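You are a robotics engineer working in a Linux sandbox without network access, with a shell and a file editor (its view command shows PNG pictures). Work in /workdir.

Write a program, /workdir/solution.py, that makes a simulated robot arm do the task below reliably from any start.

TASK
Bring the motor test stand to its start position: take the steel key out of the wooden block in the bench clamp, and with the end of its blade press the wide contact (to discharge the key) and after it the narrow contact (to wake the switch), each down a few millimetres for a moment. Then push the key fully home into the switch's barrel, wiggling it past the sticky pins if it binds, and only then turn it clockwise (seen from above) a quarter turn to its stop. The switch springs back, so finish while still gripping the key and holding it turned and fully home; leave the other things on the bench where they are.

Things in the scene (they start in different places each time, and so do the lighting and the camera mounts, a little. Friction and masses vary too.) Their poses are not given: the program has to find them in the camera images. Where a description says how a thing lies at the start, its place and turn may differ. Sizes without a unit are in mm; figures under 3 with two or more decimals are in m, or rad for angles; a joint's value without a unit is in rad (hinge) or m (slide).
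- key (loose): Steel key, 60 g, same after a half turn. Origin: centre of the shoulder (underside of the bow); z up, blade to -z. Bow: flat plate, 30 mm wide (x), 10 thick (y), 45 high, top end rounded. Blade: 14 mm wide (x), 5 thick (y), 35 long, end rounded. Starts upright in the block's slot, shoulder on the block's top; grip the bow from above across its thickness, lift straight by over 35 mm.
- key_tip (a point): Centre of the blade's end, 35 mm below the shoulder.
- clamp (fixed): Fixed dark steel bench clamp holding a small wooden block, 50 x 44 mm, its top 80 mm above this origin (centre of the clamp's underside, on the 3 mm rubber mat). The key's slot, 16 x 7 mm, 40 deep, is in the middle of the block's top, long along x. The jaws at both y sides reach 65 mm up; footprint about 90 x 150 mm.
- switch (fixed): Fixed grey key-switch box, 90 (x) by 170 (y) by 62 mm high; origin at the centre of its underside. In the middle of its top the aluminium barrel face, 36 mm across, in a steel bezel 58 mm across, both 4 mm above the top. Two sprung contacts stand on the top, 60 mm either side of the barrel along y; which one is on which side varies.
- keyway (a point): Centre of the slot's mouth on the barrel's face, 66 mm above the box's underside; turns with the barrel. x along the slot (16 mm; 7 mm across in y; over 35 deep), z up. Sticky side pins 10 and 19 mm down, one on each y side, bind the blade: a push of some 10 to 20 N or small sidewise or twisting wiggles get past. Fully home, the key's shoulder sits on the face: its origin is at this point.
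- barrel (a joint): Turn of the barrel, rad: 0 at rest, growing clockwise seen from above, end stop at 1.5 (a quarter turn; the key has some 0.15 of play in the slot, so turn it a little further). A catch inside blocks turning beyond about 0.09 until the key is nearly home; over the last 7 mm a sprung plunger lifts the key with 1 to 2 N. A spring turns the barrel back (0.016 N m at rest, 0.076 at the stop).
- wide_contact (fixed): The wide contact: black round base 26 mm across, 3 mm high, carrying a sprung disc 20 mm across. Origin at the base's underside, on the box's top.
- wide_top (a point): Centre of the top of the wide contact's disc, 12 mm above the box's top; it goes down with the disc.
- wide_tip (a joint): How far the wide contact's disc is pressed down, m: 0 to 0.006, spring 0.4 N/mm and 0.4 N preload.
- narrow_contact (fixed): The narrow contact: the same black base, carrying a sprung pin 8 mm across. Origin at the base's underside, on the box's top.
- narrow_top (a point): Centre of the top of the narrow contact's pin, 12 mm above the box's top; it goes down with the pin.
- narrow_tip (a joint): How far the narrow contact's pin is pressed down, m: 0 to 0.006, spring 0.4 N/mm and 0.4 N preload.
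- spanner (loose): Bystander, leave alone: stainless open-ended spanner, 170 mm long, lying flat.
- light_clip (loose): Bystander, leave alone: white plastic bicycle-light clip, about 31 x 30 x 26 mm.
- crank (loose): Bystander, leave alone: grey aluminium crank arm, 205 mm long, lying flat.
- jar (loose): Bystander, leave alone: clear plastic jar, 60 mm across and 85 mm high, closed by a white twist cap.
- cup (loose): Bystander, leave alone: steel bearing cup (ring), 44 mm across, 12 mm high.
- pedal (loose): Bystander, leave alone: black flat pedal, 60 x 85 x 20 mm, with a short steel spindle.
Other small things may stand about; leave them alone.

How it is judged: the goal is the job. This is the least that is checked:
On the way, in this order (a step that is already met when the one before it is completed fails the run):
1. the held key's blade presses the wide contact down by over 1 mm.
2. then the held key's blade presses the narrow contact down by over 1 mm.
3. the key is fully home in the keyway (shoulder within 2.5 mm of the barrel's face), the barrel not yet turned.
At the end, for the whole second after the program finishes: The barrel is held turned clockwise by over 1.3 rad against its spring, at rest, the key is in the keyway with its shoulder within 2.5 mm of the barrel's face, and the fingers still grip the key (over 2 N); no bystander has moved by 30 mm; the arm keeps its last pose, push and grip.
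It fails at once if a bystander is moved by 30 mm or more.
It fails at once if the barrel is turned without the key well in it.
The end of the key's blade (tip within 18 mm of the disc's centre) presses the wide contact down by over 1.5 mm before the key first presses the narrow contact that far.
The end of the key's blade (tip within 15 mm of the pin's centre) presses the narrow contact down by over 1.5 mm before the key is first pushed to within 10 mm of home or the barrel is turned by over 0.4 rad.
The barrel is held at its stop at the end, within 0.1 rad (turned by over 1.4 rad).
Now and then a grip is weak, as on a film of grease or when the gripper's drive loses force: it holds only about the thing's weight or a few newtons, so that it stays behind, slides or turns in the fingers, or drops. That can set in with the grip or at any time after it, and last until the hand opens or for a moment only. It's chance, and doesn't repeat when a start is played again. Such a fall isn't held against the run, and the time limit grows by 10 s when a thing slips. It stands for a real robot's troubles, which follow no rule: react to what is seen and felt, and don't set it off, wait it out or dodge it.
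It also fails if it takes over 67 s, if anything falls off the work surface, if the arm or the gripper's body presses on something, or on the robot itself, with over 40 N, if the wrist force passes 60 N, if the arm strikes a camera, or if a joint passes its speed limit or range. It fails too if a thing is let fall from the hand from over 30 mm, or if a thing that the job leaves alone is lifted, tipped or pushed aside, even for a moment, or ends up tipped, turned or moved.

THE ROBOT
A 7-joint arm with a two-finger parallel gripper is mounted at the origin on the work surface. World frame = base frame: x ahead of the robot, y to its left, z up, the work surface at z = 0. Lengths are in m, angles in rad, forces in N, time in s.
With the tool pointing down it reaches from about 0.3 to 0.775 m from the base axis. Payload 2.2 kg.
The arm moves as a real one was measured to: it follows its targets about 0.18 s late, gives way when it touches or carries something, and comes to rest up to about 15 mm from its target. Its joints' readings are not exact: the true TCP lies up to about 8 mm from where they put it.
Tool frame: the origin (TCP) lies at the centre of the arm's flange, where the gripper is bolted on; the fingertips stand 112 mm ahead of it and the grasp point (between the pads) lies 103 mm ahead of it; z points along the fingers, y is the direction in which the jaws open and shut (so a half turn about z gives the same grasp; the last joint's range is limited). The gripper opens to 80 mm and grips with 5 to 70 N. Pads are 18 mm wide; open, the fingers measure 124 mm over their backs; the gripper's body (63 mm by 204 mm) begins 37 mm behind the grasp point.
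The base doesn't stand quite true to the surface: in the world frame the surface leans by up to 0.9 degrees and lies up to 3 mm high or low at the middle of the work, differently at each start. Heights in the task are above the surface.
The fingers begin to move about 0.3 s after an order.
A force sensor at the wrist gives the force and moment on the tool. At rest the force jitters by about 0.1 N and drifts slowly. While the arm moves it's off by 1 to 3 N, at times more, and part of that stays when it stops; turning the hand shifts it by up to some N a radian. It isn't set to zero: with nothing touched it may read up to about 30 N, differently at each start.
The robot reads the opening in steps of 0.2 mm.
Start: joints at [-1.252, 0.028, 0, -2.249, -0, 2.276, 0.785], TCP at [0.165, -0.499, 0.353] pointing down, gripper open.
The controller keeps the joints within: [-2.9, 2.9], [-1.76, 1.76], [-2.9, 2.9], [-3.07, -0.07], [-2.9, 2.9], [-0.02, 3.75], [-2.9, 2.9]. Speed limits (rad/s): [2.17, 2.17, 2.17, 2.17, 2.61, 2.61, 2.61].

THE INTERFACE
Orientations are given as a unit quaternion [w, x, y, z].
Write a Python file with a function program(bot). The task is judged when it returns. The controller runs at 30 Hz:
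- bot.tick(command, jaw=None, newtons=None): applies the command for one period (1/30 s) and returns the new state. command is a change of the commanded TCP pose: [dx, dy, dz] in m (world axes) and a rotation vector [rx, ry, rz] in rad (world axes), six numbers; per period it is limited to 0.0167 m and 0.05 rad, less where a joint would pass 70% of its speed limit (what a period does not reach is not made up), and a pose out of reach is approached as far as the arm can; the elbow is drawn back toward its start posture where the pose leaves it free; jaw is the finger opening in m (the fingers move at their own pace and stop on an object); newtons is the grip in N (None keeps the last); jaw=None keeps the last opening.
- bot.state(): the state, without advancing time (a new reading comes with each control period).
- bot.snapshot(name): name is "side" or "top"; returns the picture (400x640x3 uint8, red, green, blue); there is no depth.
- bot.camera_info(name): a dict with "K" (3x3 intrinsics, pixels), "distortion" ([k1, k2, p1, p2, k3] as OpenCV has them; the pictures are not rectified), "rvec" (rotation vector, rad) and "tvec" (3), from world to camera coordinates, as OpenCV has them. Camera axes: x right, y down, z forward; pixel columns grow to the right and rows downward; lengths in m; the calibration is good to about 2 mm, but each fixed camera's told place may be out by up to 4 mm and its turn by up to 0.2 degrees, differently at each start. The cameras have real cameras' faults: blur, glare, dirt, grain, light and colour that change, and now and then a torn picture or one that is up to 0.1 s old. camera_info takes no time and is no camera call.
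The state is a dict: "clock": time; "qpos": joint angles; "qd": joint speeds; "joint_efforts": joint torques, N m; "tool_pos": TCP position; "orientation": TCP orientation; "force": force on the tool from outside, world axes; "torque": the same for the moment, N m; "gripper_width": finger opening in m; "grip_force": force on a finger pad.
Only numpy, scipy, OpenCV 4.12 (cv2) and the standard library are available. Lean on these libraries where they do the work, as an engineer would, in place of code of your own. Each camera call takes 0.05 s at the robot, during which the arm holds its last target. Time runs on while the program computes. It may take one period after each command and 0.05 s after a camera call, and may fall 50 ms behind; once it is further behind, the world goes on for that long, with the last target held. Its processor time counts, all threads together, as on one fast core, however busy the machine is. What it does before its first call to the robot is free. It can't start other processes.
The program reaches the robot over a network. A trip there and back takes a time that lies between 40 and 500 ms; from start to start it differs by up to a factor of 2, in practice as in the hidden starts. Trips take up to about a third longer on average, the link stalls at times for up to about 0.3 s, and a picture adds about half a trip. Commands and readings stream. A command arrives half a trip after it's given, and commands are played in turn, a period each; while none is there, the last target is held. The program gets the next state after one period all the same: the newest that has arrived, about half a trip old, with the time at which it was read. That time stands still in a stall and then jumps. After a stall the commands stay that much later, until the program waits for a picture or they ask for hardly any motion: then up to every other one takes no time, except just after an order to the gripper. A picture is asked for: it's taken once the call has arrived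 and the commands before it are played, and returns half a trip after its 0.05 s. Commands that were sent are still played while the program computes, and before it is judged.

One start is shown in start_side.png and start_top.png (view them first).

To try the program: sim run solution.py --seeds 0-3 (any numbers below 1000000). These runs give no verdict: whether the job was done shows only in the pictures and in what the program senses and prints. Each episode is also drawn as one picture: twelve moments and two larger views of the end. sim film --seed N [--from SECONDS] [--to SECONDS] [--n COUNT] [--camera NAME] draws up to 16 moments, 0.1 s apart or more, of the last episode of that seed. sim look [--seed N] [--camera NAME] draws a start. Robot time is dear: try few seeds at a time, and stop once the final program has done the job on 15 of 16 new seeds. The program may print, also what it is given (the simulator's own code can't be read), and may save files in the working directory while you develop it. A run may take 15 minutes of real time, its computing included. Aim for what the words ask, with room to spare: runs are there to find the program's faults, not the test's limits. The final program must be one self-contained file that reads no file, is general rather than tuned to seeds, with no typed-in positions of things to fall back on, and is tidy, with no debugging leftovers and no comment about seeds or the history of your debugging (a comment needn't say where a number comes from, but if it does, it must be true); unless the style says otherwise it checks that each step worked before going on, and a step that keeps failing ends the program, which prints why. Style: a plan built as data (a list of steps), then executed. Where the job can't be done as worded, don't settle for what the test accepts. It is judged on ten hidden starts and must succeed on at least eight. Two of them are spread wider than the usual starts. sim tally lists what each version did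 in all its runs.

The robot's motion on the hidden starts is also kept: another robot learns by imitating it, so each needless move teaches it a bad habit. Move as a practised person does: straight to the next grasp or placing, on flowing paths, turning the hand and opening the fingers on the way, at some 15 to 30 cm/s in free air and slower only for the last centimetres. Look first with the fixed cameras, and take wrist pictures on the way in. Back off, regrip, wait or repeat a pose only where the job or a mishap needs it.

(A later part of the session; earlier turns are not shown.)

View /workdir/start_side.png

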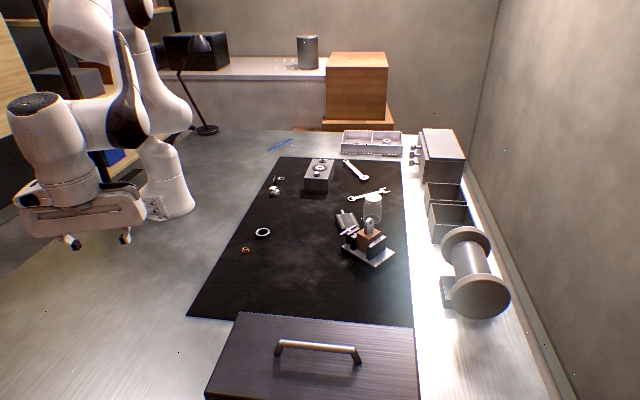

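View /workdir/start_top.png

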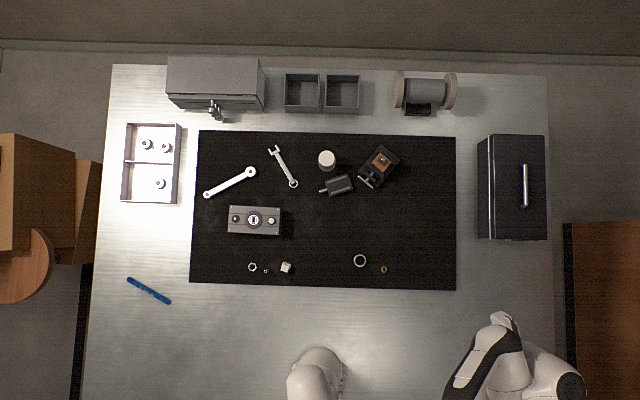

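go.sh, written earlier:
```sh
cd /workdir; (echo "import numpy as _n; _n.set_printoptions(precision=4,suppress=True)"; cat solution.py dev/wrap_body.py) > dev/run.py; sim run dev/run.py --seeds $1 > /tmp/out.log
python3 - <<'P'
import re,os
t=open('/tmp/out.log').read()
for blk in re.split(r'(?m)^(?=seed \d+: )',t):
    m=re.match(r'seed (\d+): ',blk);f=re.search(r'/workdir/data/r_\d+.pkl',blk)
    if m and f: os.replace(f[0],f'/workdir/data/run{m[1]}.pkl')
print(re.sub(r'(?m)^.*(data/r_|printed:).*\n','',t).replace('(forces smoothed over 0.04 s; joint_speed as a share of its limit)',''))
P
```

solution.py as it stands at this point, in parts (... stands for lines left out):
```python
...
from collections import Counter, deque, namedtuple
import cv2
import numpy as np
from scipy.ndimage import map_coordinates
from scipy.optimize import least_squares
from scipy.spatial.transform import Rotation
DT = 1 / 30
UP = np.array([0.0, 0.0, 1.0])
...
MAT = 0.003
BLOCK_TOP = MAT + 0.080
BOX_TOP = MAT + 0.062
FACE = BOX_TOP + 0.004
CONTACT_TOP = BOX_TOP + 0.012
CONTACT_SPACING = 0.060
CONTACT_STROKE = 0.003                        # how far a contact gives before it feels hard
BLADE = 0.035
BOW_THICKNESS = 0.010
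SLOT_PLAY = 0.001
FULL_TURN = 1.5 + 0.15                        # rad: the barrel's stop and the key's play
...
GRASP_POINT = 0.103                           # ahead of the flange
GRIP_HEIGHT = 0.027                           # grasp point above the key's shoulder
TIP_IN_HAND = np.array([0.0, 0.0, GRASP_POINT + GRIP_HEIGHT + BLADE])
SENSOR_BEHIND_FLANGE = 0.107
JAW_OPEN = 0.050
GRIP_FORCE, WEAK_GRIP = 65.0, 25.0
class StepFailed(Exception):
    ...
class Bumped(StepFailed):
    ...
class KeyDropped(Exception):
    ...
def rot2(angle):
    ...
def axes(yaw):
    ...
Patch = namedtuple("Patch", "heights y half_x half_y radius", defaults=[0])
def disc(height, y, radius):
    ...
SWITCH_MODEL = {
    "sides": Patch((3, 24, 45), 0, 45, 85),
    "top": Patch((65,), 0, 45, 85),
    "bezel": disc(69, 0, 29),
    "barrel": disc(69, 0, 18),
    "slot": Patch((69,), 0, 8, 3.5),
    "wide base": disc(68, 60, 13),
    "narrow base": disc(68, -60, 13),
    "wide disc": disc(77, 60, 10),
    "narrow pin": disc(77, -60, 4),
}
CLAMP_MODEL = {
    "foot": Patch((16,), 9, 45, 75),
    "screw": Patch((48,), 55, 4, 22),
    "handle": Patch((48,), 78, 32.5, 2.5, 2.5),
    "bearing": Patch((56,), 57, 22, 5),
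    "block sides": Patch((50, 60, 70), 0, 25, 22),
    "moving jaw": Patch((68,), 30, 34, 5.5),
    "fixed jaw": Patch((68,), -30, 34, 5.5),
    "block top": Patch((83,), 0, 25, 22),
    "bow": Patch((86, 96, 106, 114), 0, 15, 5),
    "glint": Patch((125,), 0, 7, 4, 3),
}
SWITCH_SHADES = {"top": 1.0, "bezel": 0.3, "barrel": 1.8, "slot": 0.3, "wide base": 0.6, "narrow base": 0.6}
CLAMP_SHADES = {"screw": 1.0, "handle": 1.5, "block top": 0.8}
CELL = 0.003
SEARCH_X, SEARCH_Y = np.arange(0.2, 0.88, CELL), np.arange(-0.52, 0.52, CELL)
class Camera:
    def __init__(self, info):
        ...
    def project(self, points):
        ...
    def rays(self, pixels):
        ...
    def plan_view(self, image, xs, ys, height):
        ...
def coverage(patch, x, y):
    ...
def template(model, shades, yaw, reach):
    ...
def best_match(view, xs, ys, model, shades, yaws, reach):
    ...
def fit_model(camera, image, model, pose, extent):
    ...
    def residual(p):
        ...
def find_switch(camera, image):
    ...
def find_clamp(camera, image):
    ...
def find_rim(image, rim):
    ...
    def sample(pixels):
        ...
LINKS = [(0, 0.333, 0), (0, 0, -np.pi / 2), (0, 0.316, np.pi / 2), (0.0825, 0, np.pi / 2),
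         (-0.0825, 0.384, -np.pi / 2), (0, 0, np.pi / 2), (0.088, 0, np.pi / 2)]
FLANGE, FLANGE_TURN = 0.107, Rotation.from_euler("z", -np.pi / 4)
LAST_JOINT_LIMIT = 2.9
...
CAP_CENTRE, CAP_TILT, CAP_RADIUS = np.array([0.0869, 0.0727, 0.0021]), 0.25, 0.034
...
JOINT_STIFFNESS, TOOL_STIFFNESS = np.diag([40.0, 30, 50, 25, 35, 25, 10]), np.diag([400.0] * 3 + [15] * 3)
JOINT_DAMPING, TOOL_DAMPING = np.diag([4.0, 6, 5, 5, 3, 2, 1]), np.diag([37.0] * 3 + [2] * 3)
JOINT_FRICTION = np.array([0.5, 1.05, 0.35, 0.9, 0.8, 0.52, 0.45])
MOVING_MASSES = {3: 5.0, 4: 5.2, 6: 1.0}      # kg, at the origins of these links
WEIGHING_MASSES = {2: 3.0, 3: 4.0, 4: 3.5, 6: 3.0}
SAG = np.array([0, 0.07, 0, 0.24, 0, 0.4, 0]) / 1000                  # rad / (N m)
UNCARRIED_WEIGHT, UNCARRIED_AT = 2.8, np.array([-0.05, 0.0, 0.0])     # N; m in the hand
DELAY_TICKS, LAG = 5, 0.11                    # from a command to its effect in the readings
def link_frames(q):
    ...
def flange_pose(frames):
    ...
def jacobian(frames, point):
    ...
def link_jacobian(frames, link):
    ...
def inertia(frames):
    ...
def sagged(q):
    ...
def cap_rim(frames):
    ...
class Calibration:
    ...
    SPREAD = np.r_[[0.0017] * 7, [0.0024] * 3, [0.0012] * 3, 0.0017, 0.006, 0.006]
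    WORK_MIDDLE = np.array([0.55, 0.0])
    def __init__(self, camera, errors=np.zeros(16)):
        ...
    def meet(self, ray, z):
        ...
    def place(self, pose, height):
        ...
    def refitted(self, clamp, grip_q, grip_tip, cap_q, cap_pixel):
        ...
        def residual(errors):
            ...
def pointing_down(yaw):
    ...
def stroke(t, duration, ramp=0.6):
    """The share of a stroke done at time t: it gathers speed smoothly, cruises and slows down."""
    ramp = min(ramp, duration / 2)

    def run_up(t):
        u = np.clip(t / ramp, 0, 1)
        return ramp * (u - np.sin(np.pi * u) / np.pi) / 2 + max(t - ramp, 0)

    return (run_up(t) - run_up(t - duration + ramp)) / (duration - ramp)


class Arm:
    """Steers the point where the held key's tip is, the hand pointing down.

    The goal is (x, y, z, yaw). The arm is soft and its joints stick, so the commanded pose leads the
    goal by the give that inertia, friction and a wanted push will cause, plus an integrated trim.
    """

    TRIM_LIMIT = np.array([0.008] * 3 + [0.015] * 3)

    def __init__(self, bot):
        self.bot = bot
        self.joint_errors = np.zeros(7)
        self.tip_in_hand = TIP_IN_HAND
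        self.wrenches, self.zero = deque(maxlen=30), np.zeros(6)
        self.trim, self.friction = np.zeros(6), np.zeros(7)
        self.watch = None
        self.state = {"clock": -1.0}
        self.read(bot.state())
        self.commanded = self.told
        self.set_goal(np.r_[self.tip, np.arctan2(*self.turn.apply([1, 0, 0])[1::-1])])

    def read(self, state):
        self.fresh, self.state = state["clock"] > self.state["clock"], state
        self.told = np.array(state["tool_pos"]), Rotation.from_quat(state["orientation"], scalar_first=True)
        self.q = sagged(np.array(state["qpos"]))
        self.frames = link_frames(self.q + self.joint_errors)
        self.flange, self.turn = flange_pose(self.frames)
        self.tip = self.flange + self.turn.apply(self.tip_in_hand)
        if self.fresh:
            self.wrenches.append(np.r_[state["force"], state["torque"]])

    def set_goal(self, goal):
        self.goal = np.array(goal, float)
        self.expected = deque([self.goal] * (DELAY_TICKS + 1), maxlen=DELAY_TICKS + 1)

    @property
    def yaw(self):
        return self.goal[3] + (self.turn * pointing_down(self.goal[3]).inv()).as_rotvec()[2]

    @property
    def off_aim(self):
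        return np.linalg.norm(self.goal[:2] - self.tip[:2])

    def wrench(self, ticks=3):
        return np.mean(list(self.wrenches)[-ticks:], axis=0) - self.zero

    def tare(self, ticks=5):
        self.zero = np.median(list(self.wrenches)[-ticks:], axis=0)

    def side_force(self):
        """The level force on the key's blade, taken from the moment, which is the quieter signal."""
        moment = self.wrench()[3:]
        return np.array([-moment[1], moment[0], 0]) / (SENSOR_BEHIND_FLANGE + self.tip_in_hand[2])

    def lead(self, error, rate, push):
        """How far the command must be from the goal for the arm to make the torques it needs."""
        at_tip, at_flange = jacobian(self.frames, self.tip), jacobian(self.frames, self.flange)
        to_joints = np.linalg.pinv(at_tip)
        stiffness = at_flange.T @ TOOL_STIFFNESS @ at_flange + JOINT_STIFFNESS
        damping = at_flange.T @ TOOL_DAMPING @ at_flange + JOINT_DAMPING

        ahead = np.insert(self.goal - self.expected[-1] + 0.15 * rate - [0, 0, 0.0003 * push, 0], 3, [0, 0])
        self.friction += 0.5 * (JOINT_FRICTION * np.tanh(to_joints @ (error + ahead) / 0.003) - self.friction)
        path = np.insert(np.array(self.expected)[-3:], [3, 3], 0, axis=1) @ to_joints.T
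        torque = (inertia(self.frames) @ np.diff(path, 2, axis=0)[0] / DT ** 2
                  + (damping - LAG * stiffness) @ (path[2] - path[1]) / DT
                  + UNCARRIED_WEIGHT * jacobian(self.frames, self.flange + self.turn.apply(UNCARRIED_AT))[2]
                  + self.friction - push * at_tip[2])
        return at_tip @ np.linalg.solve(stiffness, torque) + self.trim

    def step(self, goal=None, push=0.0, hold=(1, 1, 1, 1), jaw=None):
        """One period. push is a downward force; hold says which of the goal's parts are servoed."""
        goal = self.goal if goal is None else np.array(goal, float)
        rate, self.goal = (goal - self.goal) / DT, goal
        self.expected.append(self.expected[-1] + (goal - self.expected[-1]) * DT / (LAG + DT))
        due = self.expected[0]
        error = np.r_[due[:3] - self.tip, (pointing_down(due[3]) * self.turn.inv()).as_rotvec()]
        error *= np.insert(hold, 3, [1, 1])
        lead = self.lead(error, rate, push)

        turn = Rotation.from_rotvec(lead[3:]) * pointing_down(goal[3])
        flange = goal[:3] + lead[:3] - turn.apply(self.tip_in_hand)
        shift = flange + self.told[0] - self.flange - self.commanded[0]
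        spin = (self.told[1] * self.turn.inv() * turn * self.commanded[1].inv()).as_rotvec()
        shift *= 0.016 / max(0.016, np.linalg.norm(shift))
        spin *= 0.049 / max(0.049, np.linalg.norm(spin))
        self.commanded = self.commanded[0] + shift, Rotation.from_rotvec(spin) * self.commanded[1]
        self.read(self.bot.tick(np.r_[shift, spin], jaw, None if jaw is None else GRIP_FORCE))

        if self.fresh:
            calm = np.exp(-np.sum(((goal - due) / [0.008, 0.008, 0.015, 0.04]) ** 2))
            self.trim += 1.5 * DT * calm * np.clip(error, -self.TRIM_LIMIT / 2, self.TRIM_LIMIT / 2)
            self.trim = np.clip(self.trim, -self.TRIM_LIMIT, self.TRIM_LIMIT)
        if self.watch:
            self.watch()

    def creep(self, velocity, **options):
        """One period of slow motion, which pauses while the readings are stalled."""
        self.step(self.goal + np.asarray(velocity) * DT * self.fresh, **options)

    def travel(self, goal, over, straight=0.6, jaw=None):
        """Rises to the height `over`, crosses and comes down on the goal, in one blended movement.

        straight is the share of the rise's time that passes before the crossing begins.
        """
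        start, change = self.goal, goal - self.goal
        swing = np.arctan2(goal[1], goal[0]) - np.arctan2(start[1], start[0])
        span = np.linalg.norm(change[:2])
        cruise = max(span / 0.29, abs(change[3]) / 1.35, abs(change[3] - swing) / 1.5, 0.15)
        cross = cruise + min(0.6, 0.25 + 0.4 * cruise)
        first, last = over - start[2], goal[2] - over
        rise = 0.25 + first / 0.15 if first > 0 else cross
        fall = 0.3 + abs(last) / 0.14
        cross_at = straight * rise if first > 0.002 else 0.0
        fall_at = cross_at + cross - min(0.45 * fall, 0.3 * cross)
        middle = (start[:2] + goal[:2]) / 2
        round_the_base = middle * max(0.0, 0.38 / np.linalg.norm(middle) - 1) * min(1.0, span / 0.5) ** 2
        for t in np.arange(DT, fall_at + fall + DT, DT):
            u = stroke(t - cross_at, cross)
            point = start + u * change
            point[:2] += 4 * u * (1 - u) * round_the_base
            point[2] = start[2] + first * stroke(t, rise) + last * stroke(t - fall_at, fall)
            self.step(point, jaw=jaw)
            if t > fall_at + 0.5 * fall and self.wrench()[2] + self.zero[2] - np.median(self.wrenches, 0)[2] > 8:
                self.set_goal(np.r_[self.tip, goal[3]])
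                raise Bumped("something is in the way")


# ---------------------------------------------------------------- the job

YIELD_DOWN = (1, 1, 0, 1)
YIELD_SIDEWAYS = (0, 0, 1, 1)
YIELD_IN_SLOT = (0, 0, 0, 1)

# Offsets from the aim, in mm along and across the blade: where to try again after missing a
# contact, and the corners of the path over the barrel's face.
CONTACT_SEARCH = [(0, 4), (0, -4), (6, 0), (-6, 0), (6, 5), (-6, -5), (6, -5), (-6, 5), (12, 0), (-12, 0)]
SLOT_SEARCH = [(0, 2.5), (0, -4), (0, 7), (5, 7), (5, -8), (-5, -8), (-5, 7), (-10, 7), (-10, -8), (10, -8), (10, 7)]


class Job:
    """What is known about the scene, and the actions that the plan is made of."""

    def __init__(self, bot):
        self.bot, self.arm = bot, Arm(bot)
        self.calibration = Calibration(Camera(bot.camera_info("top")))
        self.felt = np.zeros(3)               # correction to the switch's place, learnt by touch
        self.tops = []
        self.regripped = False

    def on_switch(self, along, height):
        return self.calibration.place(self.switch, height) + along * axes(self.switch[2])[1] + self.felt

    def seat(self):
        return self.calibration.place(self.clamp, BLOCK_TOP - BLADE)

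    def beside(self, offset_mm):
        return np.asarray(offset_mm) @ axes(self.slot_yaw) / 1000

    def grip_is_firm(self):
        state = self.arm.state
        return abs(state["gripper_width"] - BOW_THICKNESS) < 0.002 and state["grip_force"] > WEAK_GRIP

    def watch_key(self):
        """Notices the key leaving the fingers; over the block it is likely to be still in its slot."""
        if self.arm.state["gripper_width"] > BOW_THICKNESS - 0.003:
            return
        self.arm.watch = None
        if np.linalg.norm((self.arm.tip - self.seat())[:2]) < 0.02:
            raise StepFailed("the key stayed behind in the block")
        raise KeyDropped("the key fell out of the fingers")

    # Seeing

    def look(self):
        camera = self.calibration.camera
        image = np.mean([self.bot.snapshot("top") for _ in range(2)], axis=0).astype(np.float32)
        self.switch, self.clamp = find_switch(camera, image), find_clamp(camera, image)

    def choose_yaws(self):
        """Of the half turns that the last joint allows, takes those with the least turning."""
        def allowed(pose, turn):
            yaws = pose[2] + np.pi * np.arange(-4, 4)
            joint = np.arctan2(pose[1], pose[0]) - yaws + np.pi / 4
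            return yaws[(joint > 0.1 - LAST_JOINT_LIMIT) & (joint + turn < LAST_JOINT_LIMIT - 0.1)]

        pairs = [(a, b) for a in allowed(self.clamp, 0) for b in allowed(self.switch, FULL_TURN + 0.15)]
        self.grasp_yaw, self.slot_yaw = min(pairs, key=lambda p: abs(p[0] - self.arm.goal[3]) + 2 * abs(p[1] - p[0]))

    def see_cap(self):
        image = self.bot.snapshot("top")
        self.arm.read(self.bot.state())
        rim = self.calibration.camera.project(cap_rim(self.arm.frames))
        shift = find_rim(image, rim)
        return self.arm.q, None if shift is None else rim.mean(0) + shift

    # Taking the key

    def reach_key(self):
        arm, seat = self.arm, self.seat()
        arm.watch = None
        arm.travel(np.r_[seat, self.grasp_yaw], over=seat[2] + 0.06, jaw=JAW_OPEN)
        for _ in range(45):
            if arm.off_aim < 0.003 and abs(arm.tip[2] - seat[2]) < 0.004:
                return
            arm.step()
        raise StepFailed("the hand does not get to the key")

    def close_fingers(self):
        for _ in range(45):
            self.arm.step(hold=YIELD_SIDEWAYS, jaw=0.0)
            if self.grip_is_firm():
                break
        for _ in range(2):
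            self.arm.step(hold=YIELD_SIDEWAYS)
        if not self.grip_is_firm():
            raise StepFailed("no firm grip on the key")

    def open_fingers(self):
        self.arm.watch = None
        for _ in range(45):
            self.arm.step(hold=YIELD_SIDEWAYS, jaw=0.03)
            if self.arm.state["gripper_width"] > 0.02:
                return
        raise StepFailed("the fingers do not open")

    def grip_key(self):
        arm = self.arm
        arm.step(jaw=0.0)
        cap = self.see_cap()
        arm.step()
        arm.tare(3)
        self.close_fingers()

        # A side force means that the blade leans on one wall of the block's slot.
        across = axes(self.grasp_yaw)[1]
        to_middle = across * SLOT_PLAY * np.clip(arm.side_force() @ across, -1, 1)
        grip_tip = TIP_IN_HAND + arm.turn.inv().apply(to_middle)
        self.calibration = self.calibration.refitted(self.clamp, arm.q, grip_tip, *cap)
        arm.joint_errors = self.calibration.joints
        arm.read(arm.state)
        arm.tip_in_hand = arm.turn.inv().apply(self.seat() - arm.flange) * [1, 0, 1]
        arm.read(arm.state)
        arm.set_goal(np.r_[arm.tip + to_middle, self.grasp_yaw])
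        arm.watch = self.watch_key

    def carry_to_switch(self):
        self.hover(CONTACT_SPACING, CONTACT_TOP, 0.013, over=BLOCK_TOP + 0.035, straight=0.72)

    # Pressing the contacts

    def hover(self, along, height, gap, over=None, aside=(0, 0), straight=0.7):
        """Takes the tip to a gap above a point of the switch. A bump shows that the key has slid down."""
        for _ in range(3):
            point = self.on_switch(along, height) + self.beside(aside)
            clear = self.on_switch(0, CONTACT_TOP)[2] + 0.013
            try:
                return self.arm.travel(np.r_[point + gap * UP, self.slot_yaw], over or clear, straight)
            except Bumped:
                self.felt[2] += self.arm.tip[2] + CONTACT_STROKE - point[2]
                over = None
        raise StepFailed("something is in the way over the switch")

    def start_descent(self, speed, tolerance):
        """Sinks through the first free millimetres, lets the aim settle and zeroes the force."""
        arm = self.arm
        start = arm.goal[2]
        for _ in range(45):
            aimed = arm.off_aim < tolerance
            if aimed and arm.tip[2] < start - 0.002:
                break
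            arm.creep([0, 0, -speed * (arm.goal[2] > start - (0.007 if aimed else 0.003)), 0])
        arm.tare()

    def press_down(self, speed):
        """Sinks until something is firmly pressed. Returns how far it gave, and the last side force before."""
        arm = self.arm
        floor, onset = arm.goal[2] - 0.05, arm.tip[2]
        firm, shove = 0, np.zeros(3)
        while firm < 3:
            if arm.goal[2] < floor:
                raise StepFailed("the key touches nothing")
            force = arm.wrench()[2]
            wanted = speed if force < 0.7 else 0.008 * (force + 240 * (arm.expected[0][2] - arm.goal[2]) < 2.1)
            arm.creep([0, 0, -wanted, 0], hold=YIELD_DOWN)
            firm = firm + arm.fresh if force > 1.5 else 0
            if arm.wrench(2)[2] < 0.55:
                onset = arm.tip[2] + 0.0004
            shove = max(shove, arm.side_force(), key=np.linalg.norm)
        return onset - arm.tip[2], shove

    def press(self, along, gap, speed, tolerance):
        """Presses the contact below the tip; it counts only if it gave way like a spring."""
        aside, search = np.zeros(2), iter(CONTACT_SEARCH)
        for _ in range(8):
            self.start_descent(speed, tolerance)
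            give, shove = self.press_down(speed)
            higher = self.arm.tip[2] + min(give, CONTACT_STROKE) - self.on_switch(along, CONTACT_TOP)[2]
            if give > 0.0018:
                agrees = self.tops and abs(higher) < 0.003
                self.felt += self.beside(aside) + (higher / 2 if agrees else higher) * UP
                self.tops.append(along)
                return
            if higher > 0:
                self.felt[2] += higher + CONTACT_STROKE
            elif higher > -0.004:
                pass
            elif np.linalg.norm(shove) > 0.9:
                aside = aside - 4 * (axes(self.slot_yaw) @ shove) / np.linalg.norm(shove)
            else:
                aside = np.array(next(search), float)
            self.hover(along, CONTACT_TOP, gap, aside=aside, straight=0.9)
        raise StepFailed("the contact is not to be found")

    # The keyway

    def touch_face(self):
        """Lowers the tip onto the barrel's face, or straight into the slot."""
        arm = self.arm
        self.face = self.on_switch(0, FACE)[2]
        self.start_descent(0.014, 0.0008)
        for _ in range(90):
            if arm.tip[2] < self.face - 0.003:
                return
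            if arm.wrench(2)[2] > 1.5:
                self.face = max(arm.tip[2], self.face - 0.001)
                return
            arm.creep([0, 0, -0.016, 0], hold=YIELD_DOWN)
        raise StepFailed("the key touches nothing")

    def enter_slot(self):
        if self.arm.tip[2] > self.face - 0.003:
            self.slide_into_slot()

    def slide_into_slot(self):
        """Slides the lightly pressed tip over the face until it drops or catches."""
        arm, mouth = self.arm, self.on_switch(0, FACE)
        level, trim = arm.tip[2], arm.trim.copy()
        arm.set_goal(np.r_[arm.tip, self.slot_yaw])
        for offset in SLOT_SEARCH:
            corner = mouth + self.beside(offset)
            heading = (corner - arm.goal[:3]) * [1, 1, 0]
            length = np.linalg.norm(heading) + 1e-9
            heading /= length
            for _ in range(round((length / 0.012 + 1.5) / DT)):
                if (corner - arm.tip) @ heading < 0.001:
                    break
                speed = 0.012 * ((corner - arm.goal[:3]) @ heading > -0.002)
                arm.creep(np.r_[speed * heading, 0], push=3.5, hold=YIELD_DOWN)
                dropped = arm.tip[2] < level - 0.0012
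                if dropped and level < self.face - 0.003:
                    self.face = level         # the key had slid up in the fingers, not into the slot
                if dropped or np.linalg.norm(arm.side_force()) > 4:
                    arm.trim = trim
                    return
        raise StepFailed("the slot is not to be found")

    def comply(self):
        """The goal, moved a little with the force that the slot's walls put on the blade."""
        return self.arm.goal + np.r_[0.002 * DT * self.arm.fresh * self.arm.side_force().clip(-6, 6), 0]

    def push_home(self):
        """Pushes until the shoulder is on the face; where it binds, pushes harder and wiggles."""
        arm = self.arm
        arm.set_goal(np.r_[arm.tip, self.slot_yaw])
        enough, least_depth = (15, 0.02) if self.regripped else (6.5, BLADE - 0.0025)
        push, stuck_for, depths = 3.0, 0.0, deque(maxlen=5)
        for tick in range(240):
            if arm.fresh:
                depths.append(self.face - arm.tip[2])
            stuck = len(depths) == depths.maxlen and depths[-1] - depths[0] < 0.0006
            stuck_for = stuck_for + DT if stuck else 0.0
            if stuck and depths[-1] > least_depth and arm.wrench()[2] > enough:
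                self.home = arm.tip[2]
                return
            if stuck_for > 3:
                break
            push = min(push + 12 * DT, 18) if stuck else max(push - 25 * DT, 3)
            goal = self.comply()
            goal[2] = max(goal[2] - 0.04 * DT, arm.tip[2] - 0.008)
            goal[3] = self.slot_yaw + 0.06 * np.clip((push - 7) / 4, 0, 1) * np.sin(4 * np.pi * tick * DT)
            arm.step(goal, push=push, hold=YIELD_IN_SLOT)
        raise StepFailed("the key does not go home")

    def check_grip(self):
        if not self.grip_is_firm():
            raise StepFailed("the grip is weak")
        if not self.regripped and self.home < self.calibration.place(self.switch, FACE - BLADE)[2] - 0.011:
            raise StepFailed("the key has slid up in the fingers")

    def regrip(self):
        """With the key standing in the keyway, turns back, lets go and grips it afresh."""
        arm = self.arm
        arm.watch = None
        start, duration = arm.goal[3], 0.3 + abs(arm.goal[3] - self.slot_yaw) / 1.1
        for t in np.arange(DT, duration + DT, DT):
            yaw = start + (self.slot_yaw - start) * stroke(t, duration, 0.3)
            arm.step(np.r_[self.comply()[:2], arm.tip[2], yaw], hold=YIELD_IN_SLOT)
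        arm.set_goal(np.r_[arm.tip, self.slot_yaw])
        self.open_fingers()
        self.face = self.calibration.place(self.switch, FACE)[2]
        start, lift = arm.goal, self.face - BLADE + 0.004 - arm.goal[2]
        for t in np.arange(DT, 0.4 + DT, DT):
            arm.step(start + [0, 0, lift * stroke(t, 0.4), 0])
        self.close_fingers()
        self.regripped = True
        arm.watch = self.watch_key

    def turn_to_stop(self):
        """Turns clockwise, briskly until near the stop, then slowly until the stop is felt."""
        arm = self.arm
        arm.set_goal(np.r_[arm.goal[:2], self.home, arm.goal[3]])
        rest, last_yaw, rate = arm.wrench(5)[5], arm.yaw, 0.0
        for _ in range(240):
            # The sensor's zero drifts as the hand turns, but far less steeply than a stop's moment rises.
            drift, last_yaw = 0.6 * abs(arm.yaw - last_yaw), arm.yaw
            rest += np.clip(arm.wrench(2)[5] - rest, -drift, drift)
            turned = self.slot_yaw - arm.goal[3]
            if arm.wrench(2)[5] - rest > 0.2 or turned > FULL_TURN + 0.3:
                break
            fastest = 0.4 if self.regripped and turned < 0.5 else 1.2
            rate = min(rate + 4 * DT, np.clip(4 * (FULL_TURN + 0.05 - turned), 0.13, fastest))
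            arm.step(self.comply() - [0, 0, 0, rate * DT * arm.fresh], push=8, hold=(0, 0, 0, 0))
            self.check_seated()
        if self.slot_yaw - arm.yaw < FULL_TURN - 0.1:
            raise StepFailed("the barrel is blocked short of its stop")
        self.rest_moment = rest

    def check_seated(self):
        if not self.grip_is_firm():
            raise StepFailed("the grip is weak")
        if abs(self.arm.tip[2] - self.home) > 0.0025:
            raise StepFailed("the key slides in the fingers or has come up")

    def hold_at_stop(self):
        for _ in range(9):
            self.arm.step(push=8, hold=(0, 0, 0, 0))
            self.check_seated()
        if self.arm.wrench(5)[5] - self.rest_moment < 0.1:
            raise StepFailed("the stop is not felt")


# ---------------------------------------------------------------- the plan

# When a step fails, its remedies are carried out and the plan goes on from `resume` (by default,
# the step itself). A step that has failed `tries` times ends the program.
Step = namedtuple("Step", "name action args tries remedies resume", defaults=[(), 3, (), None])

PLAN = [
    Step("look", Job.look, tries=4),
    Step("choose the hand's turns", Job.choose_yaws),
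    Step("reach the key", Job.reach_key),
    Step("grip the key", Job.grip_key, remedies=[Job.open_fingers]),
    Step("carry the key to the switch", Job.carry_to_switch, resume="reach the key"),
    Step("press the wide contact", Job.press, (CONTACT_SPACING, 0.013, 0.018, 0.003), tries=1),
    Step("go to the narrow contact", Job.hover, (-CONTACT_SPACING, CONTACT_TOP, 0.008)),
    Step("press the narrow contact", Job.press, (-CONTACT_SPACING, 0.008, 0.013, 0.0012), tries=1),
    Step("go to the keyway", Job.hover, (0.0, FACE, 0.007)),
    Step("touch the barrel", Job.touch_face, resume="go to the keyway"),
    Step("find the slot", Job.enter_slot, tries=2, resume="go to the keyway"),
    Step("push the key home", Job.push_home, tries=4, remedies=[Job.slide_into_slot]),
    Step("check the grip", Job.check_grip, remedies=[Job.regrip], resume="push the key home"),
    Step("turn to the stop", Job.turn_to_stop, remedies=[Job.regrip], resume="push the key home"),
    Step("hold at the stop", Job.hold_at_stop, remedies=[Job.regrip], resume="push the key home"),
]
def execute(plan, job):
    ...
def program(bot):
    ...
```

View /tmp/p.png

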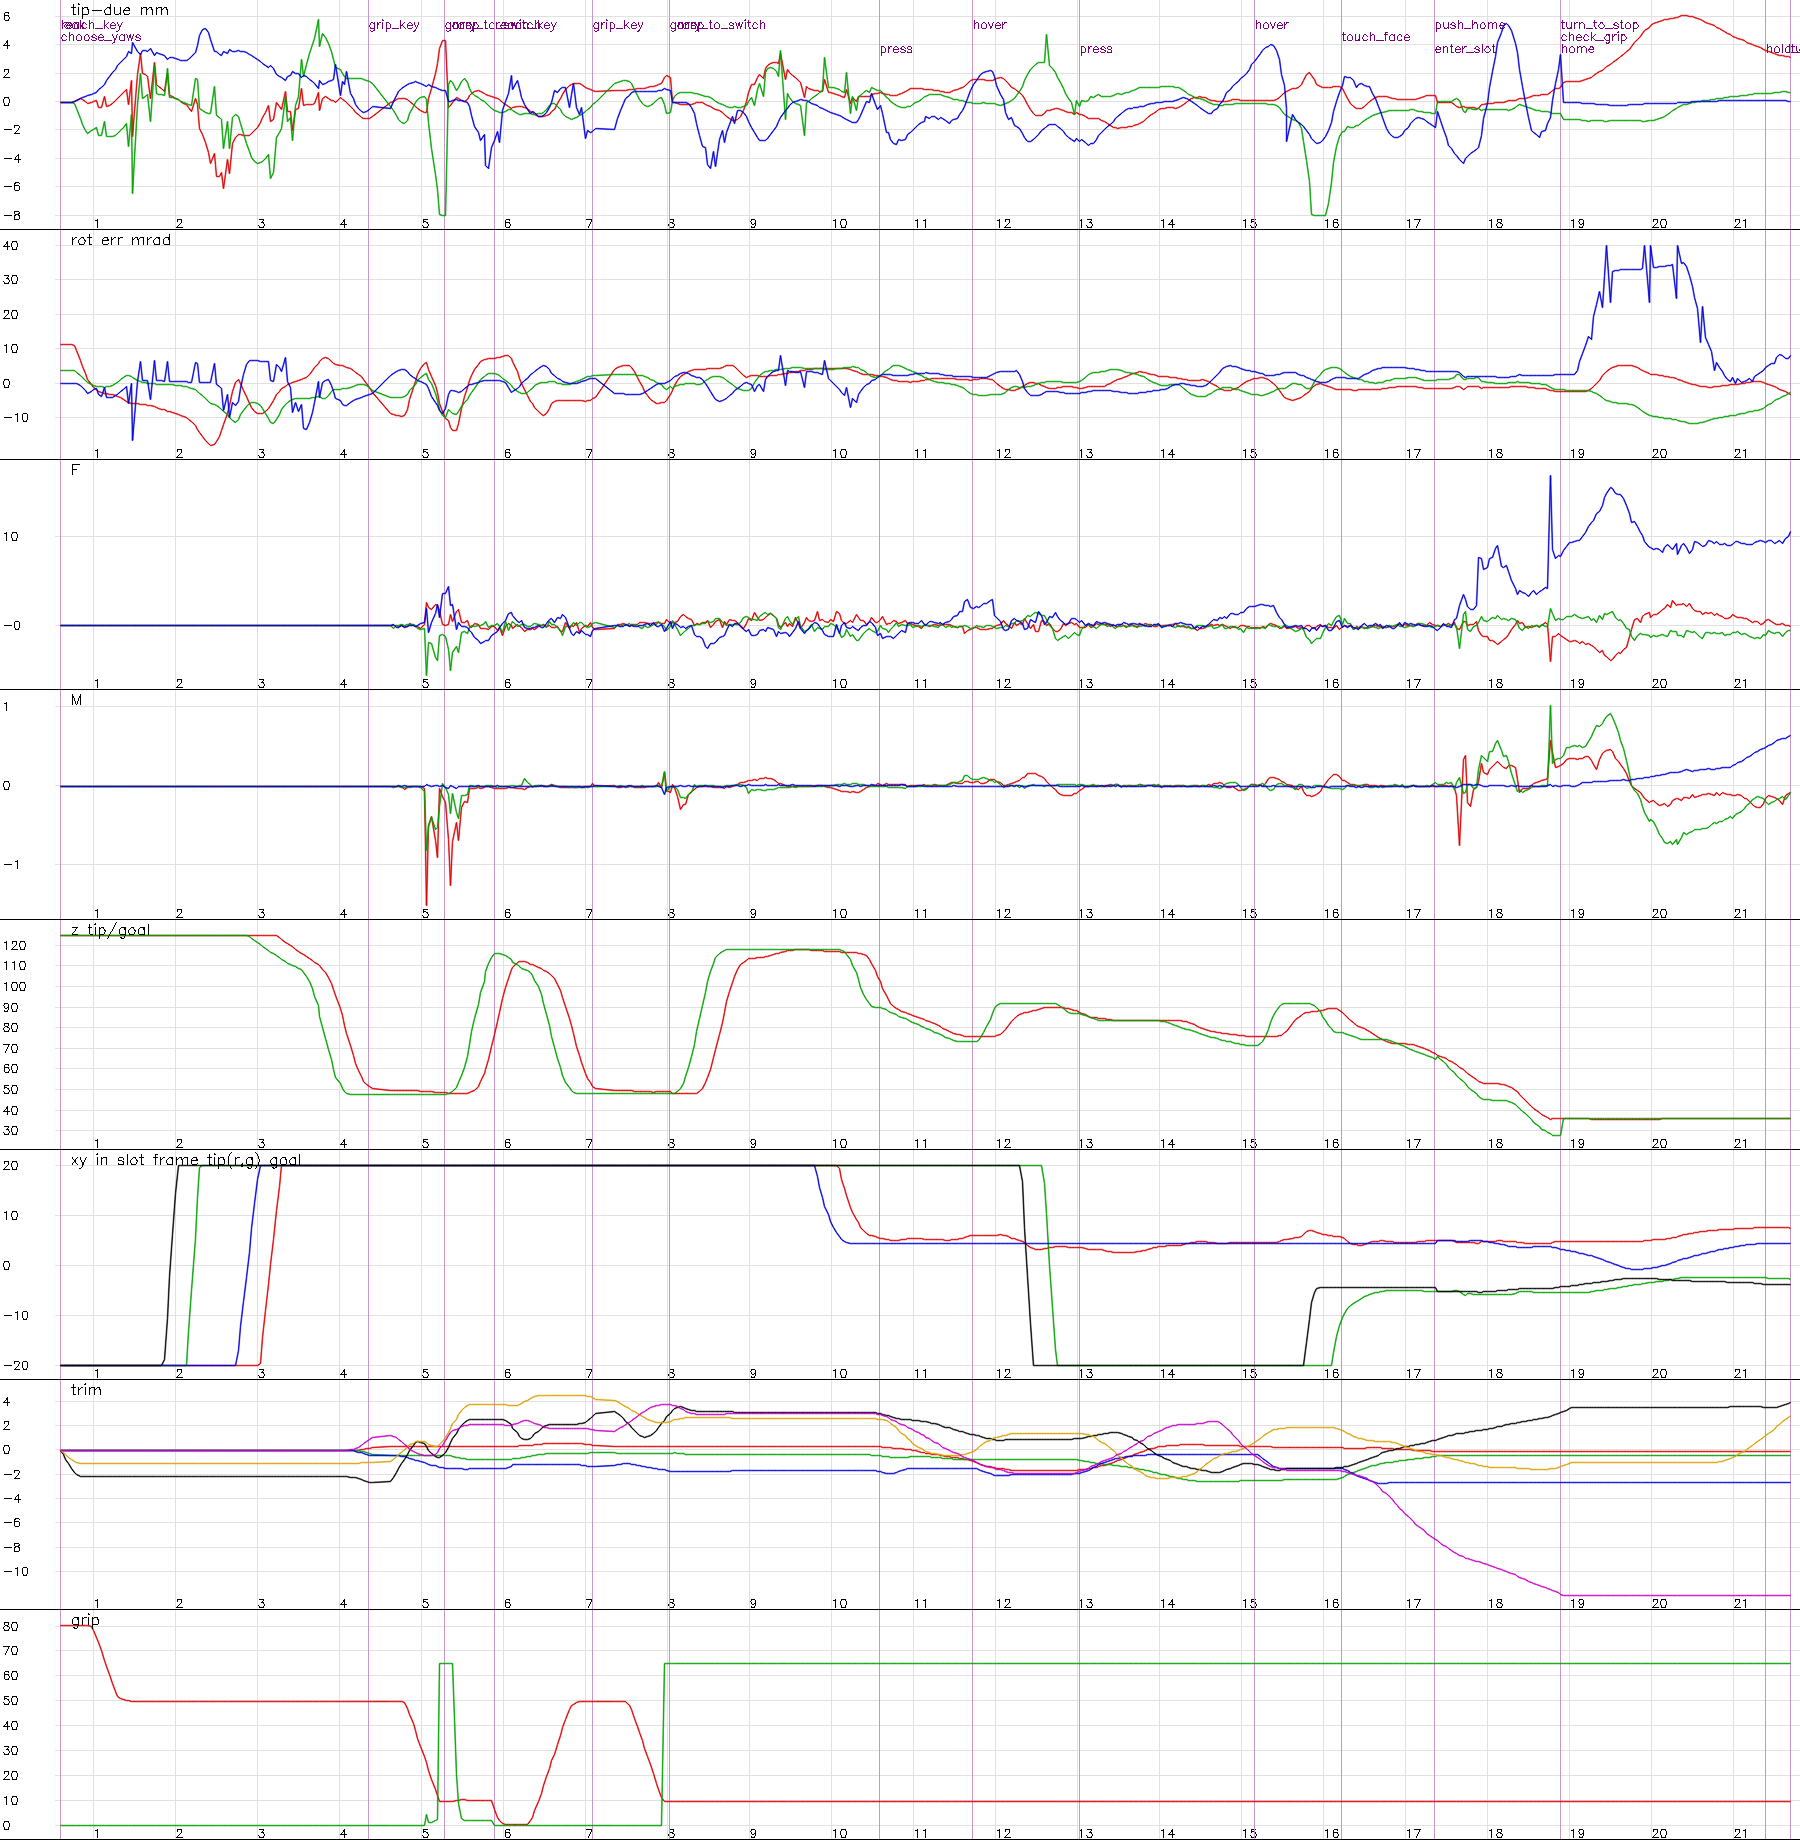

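```bash
cd /workdir; python3 - <<'E'
s=open('solution.py').read()
a=s.index('    def watch_key');b=s.index('    # Seeing')
s=s[:a]+'''    def watch_key(self):
        """Notices the key leaving the fingers, or a weak grip while the blade is still in the block."""
        arm, seat = self.arm, self.seat()
        over_block = np.linalg.norm((arm.tip - seat)[:2]) < 0.02
        if arm.state["gripper_width"] < BOW_THICKNESS - 0.003:
            if over_block:
                raise StepFailed("the key stayed behind in the block")
            raise KeyDropped("the key fell out of the fingers")
        if over_block and arm.goal[2] < seat[2] + BLADE - 0.007 and not self.grip_is_firm():
            raise StepFailed("the grip is weak")

'''+s[b:]
s=s.replace('''        arm.watch = None
        arm.travel(np.r_[seat, self.grasp_yaw], over=seat[2] + 0.06, jaw=JAW_OPEN)
''','''        above_key = np.linalg.norm((arm.goal[:3] - seat)[:2]) < 0.008
        over = arm.goal[2] if above_key else seat[2] + 0.06
        arm.travel(np.r_[seat, self.grasp_yaw], over, jaw=JAW_OPEN)
''')
s=s.replace('Job.carry_to_switch, resume=','Job.carry_to_switch, remedies=[Job.open_fingers], resume=')
s=s.replace("arm.creep([0, 0, -wanted, 0], hold=YIELD_DOWN)","arm.creep([0, 0, -wanted, 0], hold=YIELD_DOWN if force < 1.2 else YIELD_ALL)").replace("YIELD_IN_SLOT","YIELD_ALL")
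s=s.replace("        cross = cruise + min(0.6, 0.25 + 0.4 * cruise)\n","        cross = cruise + min(0.6, 0.25 + 0.4 * cruise)\n")
open('solution.py','w').write(s)
E
bash dev/go.sh 10-17
```

```text
seed 10: ran (23.02 s, 0.27 s of it while the program computed)
  peaks : {'wrist_N': 11.46, 'joint_speed': 0.44}
    key in hand [  0.5   0.  163.1] miss [-0.   0.1 -0. ] yaws [0.08 0.34]
    press give 2.6 shove 0.5 F 2.6 z 76.2
    press give 3.3 shove 0.4 F 3.1 z 75.1
    home: aim err [-1.6  1.2] depth 34.8 felt [0.  0.  1.4]
    turned 1.75 M 0.37 Fz 9.9 dz -0.1 q7 2.45
    Done: the key is home and held at the barrel's stop.
    look 0.0, choose_ 0.0, reach_k 4.0, grip_ke 5.1, carry_t 7.9, press 9.3, hover 10.6, press 13.7, hover 14.8, touch_f 16.4, enter_s 16.4, push_ho 18.5, check_g 18.5, turn_to 21.1, hold_at 21.4
seed 11: ran (22.62 s, 0.25 s of it while the program computed)
  peaks : {'wrist_N': 9.29, 'joint_speed': 0.43}
    key in hand [ -3.7  -0.  162.6] miss [0.6 0.4 0. ] yaws [2.16 2.77]
    press give 3.1 shove 0.7 F 3.9 z 70.1
    press give 2.7 shove 0.3 F 2.7 z 70.9
    home: aim err [-3. -3.] depth 33.9 felt [ 0.   0.  -3.6]
    turned 1.75 M 0.37 Fz 9.8 dz -0.1 q7 0.05
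    Done: the key is home and held at the barrel's stop.
    look 0.0, choose_ 0.0, reach_k 4.6, grip_ke 5.7, carry_t 9.2, press 10.7, hover 12.0, press 13.7, hover 14.8, touch_f 15.9, enter_s 16.1, push_ho 18.0, check_g 18.0, turn_to 20.8, hold_at 21.1
seed 12: ran (22.35 s, 0.26 s of it while the program computed)
  peaks : {'wrist_N': 11.55, 'joint_speed': 0.43}
    key in hand [  0.4  -0.  163.2] miss [ 0.1 -0.5  0. ] yaws [3.39 2.75]
    press give 2.2 shove 0.6 F 2.7 z 77.9
    press give 2.8 shove 0.4 F 2.3 z 77.4
    home: aim err [-0.4  0.3] depth 34.5 felt [0. 0. 3.]
    turned 1.74 M 0.38 Fz 11.7 dz -0.2 q7 -0.49
    Done: the key is home and held at the barrel's stop.
    look 0.0, choose_ 0.0, reach_k 5.4, grip_ke 6.5, carry_t 9.3, press 10.4, hover 11.7, press 14.1, hover 15.1, touch_f 16.5, enter_s 16.5, push_ho 18.1, check_g 18.1, turn_to 20.6, hold_at 20.9
seed 13: ran (27.17 s, 0.27 s of it while the program computed)
  peaks : {'wrist_N': 16.41, 'joint_speed': 0.43}
    key in hand [ -5.5  -0.  165.6] miss [-0.3 -1.   0. ] yaws [-0.29 -0.5 ]
    'carry the key to the switch': the grip is weak; trying again.
    key in hand [ -6.6  -0.  167.5] miss [-0.4 -1.3 -0. ] yaws [-0.29 -0.5 ]
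    'carry the key to the switch': the grip is weak; trying again.
    key in hand [ -5.2  -0.  168.5] miss [-0.3 -0.9  0. ] yaws [-0.29 -0.5 ]
    press give 2.1 shove 0.6 F 2.7 z 70.9
    press give 2.7 shove 0.7 F 2.4 z 70.6
    home: aim err [-2.8 -1.3] depth 34.3 felt [ 0.  0. -4.]
    turned 1.75 M 0.37 Fz 13.1 dz -0.3 q7 2.55
    Done: the key is home and held at the barrel's stop.
    look 0.0, choose_ 0.0, reach_k 4.3, grip_ke 5.2, reach_k 6.6, grip_ke 7.5, reach_k 9.0, grip_ke 10.0, carry_t 13.1, press 14.9, hover 16.2, press 17.9, hover 19.0, touch_f 20.5, enter_s 20.5, push_ho 22.3, check_g 22.3, turn_to 25.3, hold_at 25.6
    WEAK 32 [5.35 5.38 5.41] 9.91
seed 14: ran (20.64 s, 0.22 s of it while the program computed)
  peaks : {'wrist_N': 15.01, 'joint_speed': 0.44}
    key in hand [  1.7   0.  164.8] miss [-0.  -0.9 -0. ] yaws [-0.03  0.22]
    press give 4.2 shove 0.5 F 2.7 z 75.4
    press give 3.1 shove 0.6 F 2.8 z 74.8
    home: aim err [-1.4 -0.1] depth 35.0 felt [0.  0.  0.9]
    turned 1.75 M 0.39 Fz 8.1 dz -0.1 q7 1.96
    Done: the key is home and held at the barrel's stop.
    look 0.0, choose_ 0.0, reach_k 4.1, grip_ke 5.0, carry_t 7.4, press 8.7, hover 10.0, press 11.8, hover 12.9, touch_f 14.3, enter_s 14.3, push_ho 16.0, check_g 16.0, turn_to 18.8, hold_at 19.1
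seed 15: ran (21.87 s, 0.22 s of it while the program computed)
  peaks : {'wrist_N': 11.75, 'joint_speed': 0.43}
    key in hand [ -0.4   0.  165.6] miss [-0.3 -1.2  0. ] yaws [2.91 2.99]
    press give 3.3 shove 0.5 F 3.4 z 79.0
    press give 1.8 shove 0.5 F 2.9 z 77.8
    home: aim err [-0.3 -2.6] depth 34.4 felt [0.  0.  3.9]
    turned 1.75 M 0.38 Fz 11.4 dz -0.3 q7 -0.12
    Done: the key is home and held at the barrel's stop.
    look 0.0, choose_ 0.0, reach_k 4.8, grip_ke 5.7, carry_t 8.9, press 10.2, hover 11.6, press 13.3, hover 14.3, touch_f 15.6, enter_s 15.6, push_ho 17.2, check_g 17.2, turn_to 20.0, hold_at 20.3
seed 16: ran (26.84 s, 0.27 s of it while the program computed)
  peaks : {'wrist_N': 13.52, 'joint_speed': 0.44}
    key in hand [  5.3  -0.  162.3] miss [ 0.2 -1.   0. ] yaws [0.18 0.35]
    press give 1.6 shove 0.7 F 2.4 z 77.1
    press give 4.2 shove 0.6 F 3.1 z 77.1
    press give 3.0 shove 0.6 F 2.8 z 77.1
    home: aim err [-2.2 -0. ] depth 34.9 felt [0.  0.  2.9]
    turned 1.77 M 0.38 Fz 12.7 dz -0.2 q7 1.73
    Done: the key is home and held at the barrel's stop.
    look 0.0, choose_ 0.0, reach_k 4.7, grip_ke 5.7, carry_t 8.8, press 12.9, hover 14.2, press 16.7, hover 17.7, touch_f 20.1, enter_s 20.1, push_ho 22.2, check_g 22.2, turn_to 25.0, hold_at 25.3
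seed 17: ran (21.65 s, 0.27 s of it while the program computed)
  peaks : {'wrist_N': 9.02, 'joint_speed': 0.43}
    key in hand [ -4.6   0.  165.4] miss [-0.1 -0.8  0. ] yaws [3.   3.25]
    press give 4.2 shove 0.4 F 2.8 z 76.7
    press give 2.8 shove 0.3 F 2.7 z 77.9
    home: aim err [ 0.4 -0.6] depth 34.9 felt [0.  0.  3.3]
    turned 1.74 M 0.36 Fz 8.8 dz -0.1 q7 -0.48
    Done: the key is home and held at the barrel's stop.
    look 0.0, choose_ 0.0, reach_k 4.8, grip_ke 5.8, carry_t 8.1, press 9.2, hover 10.6, press 12.7, hover 13.8, touch_f 15.6, enter_s 15.6, push_ho 17.3, check_g 17.3, turn_to 19.9, hold_at 20.2
seed 10 drawn, picture: /workdir/pics/film_47_10.png
seed 11 drawn, picture: /workdir/pics/film_47_11.png
seed 12 drawn, picture: /workdir/pics/film_47_12.png
seed 13 drawn, picture: /workdir/pics/film_47_13.png
seed 14 drawn, picture: /workdir/pics/film_47_14.png
seed 15 drawn, picture: /workdir/pics/film_47_15.png
seed 16 drawn, picture: /workdir/pics/film_47_16.png
seed 17 drawn, picture: /workdir/pics/film_47_17.png
8 run
```

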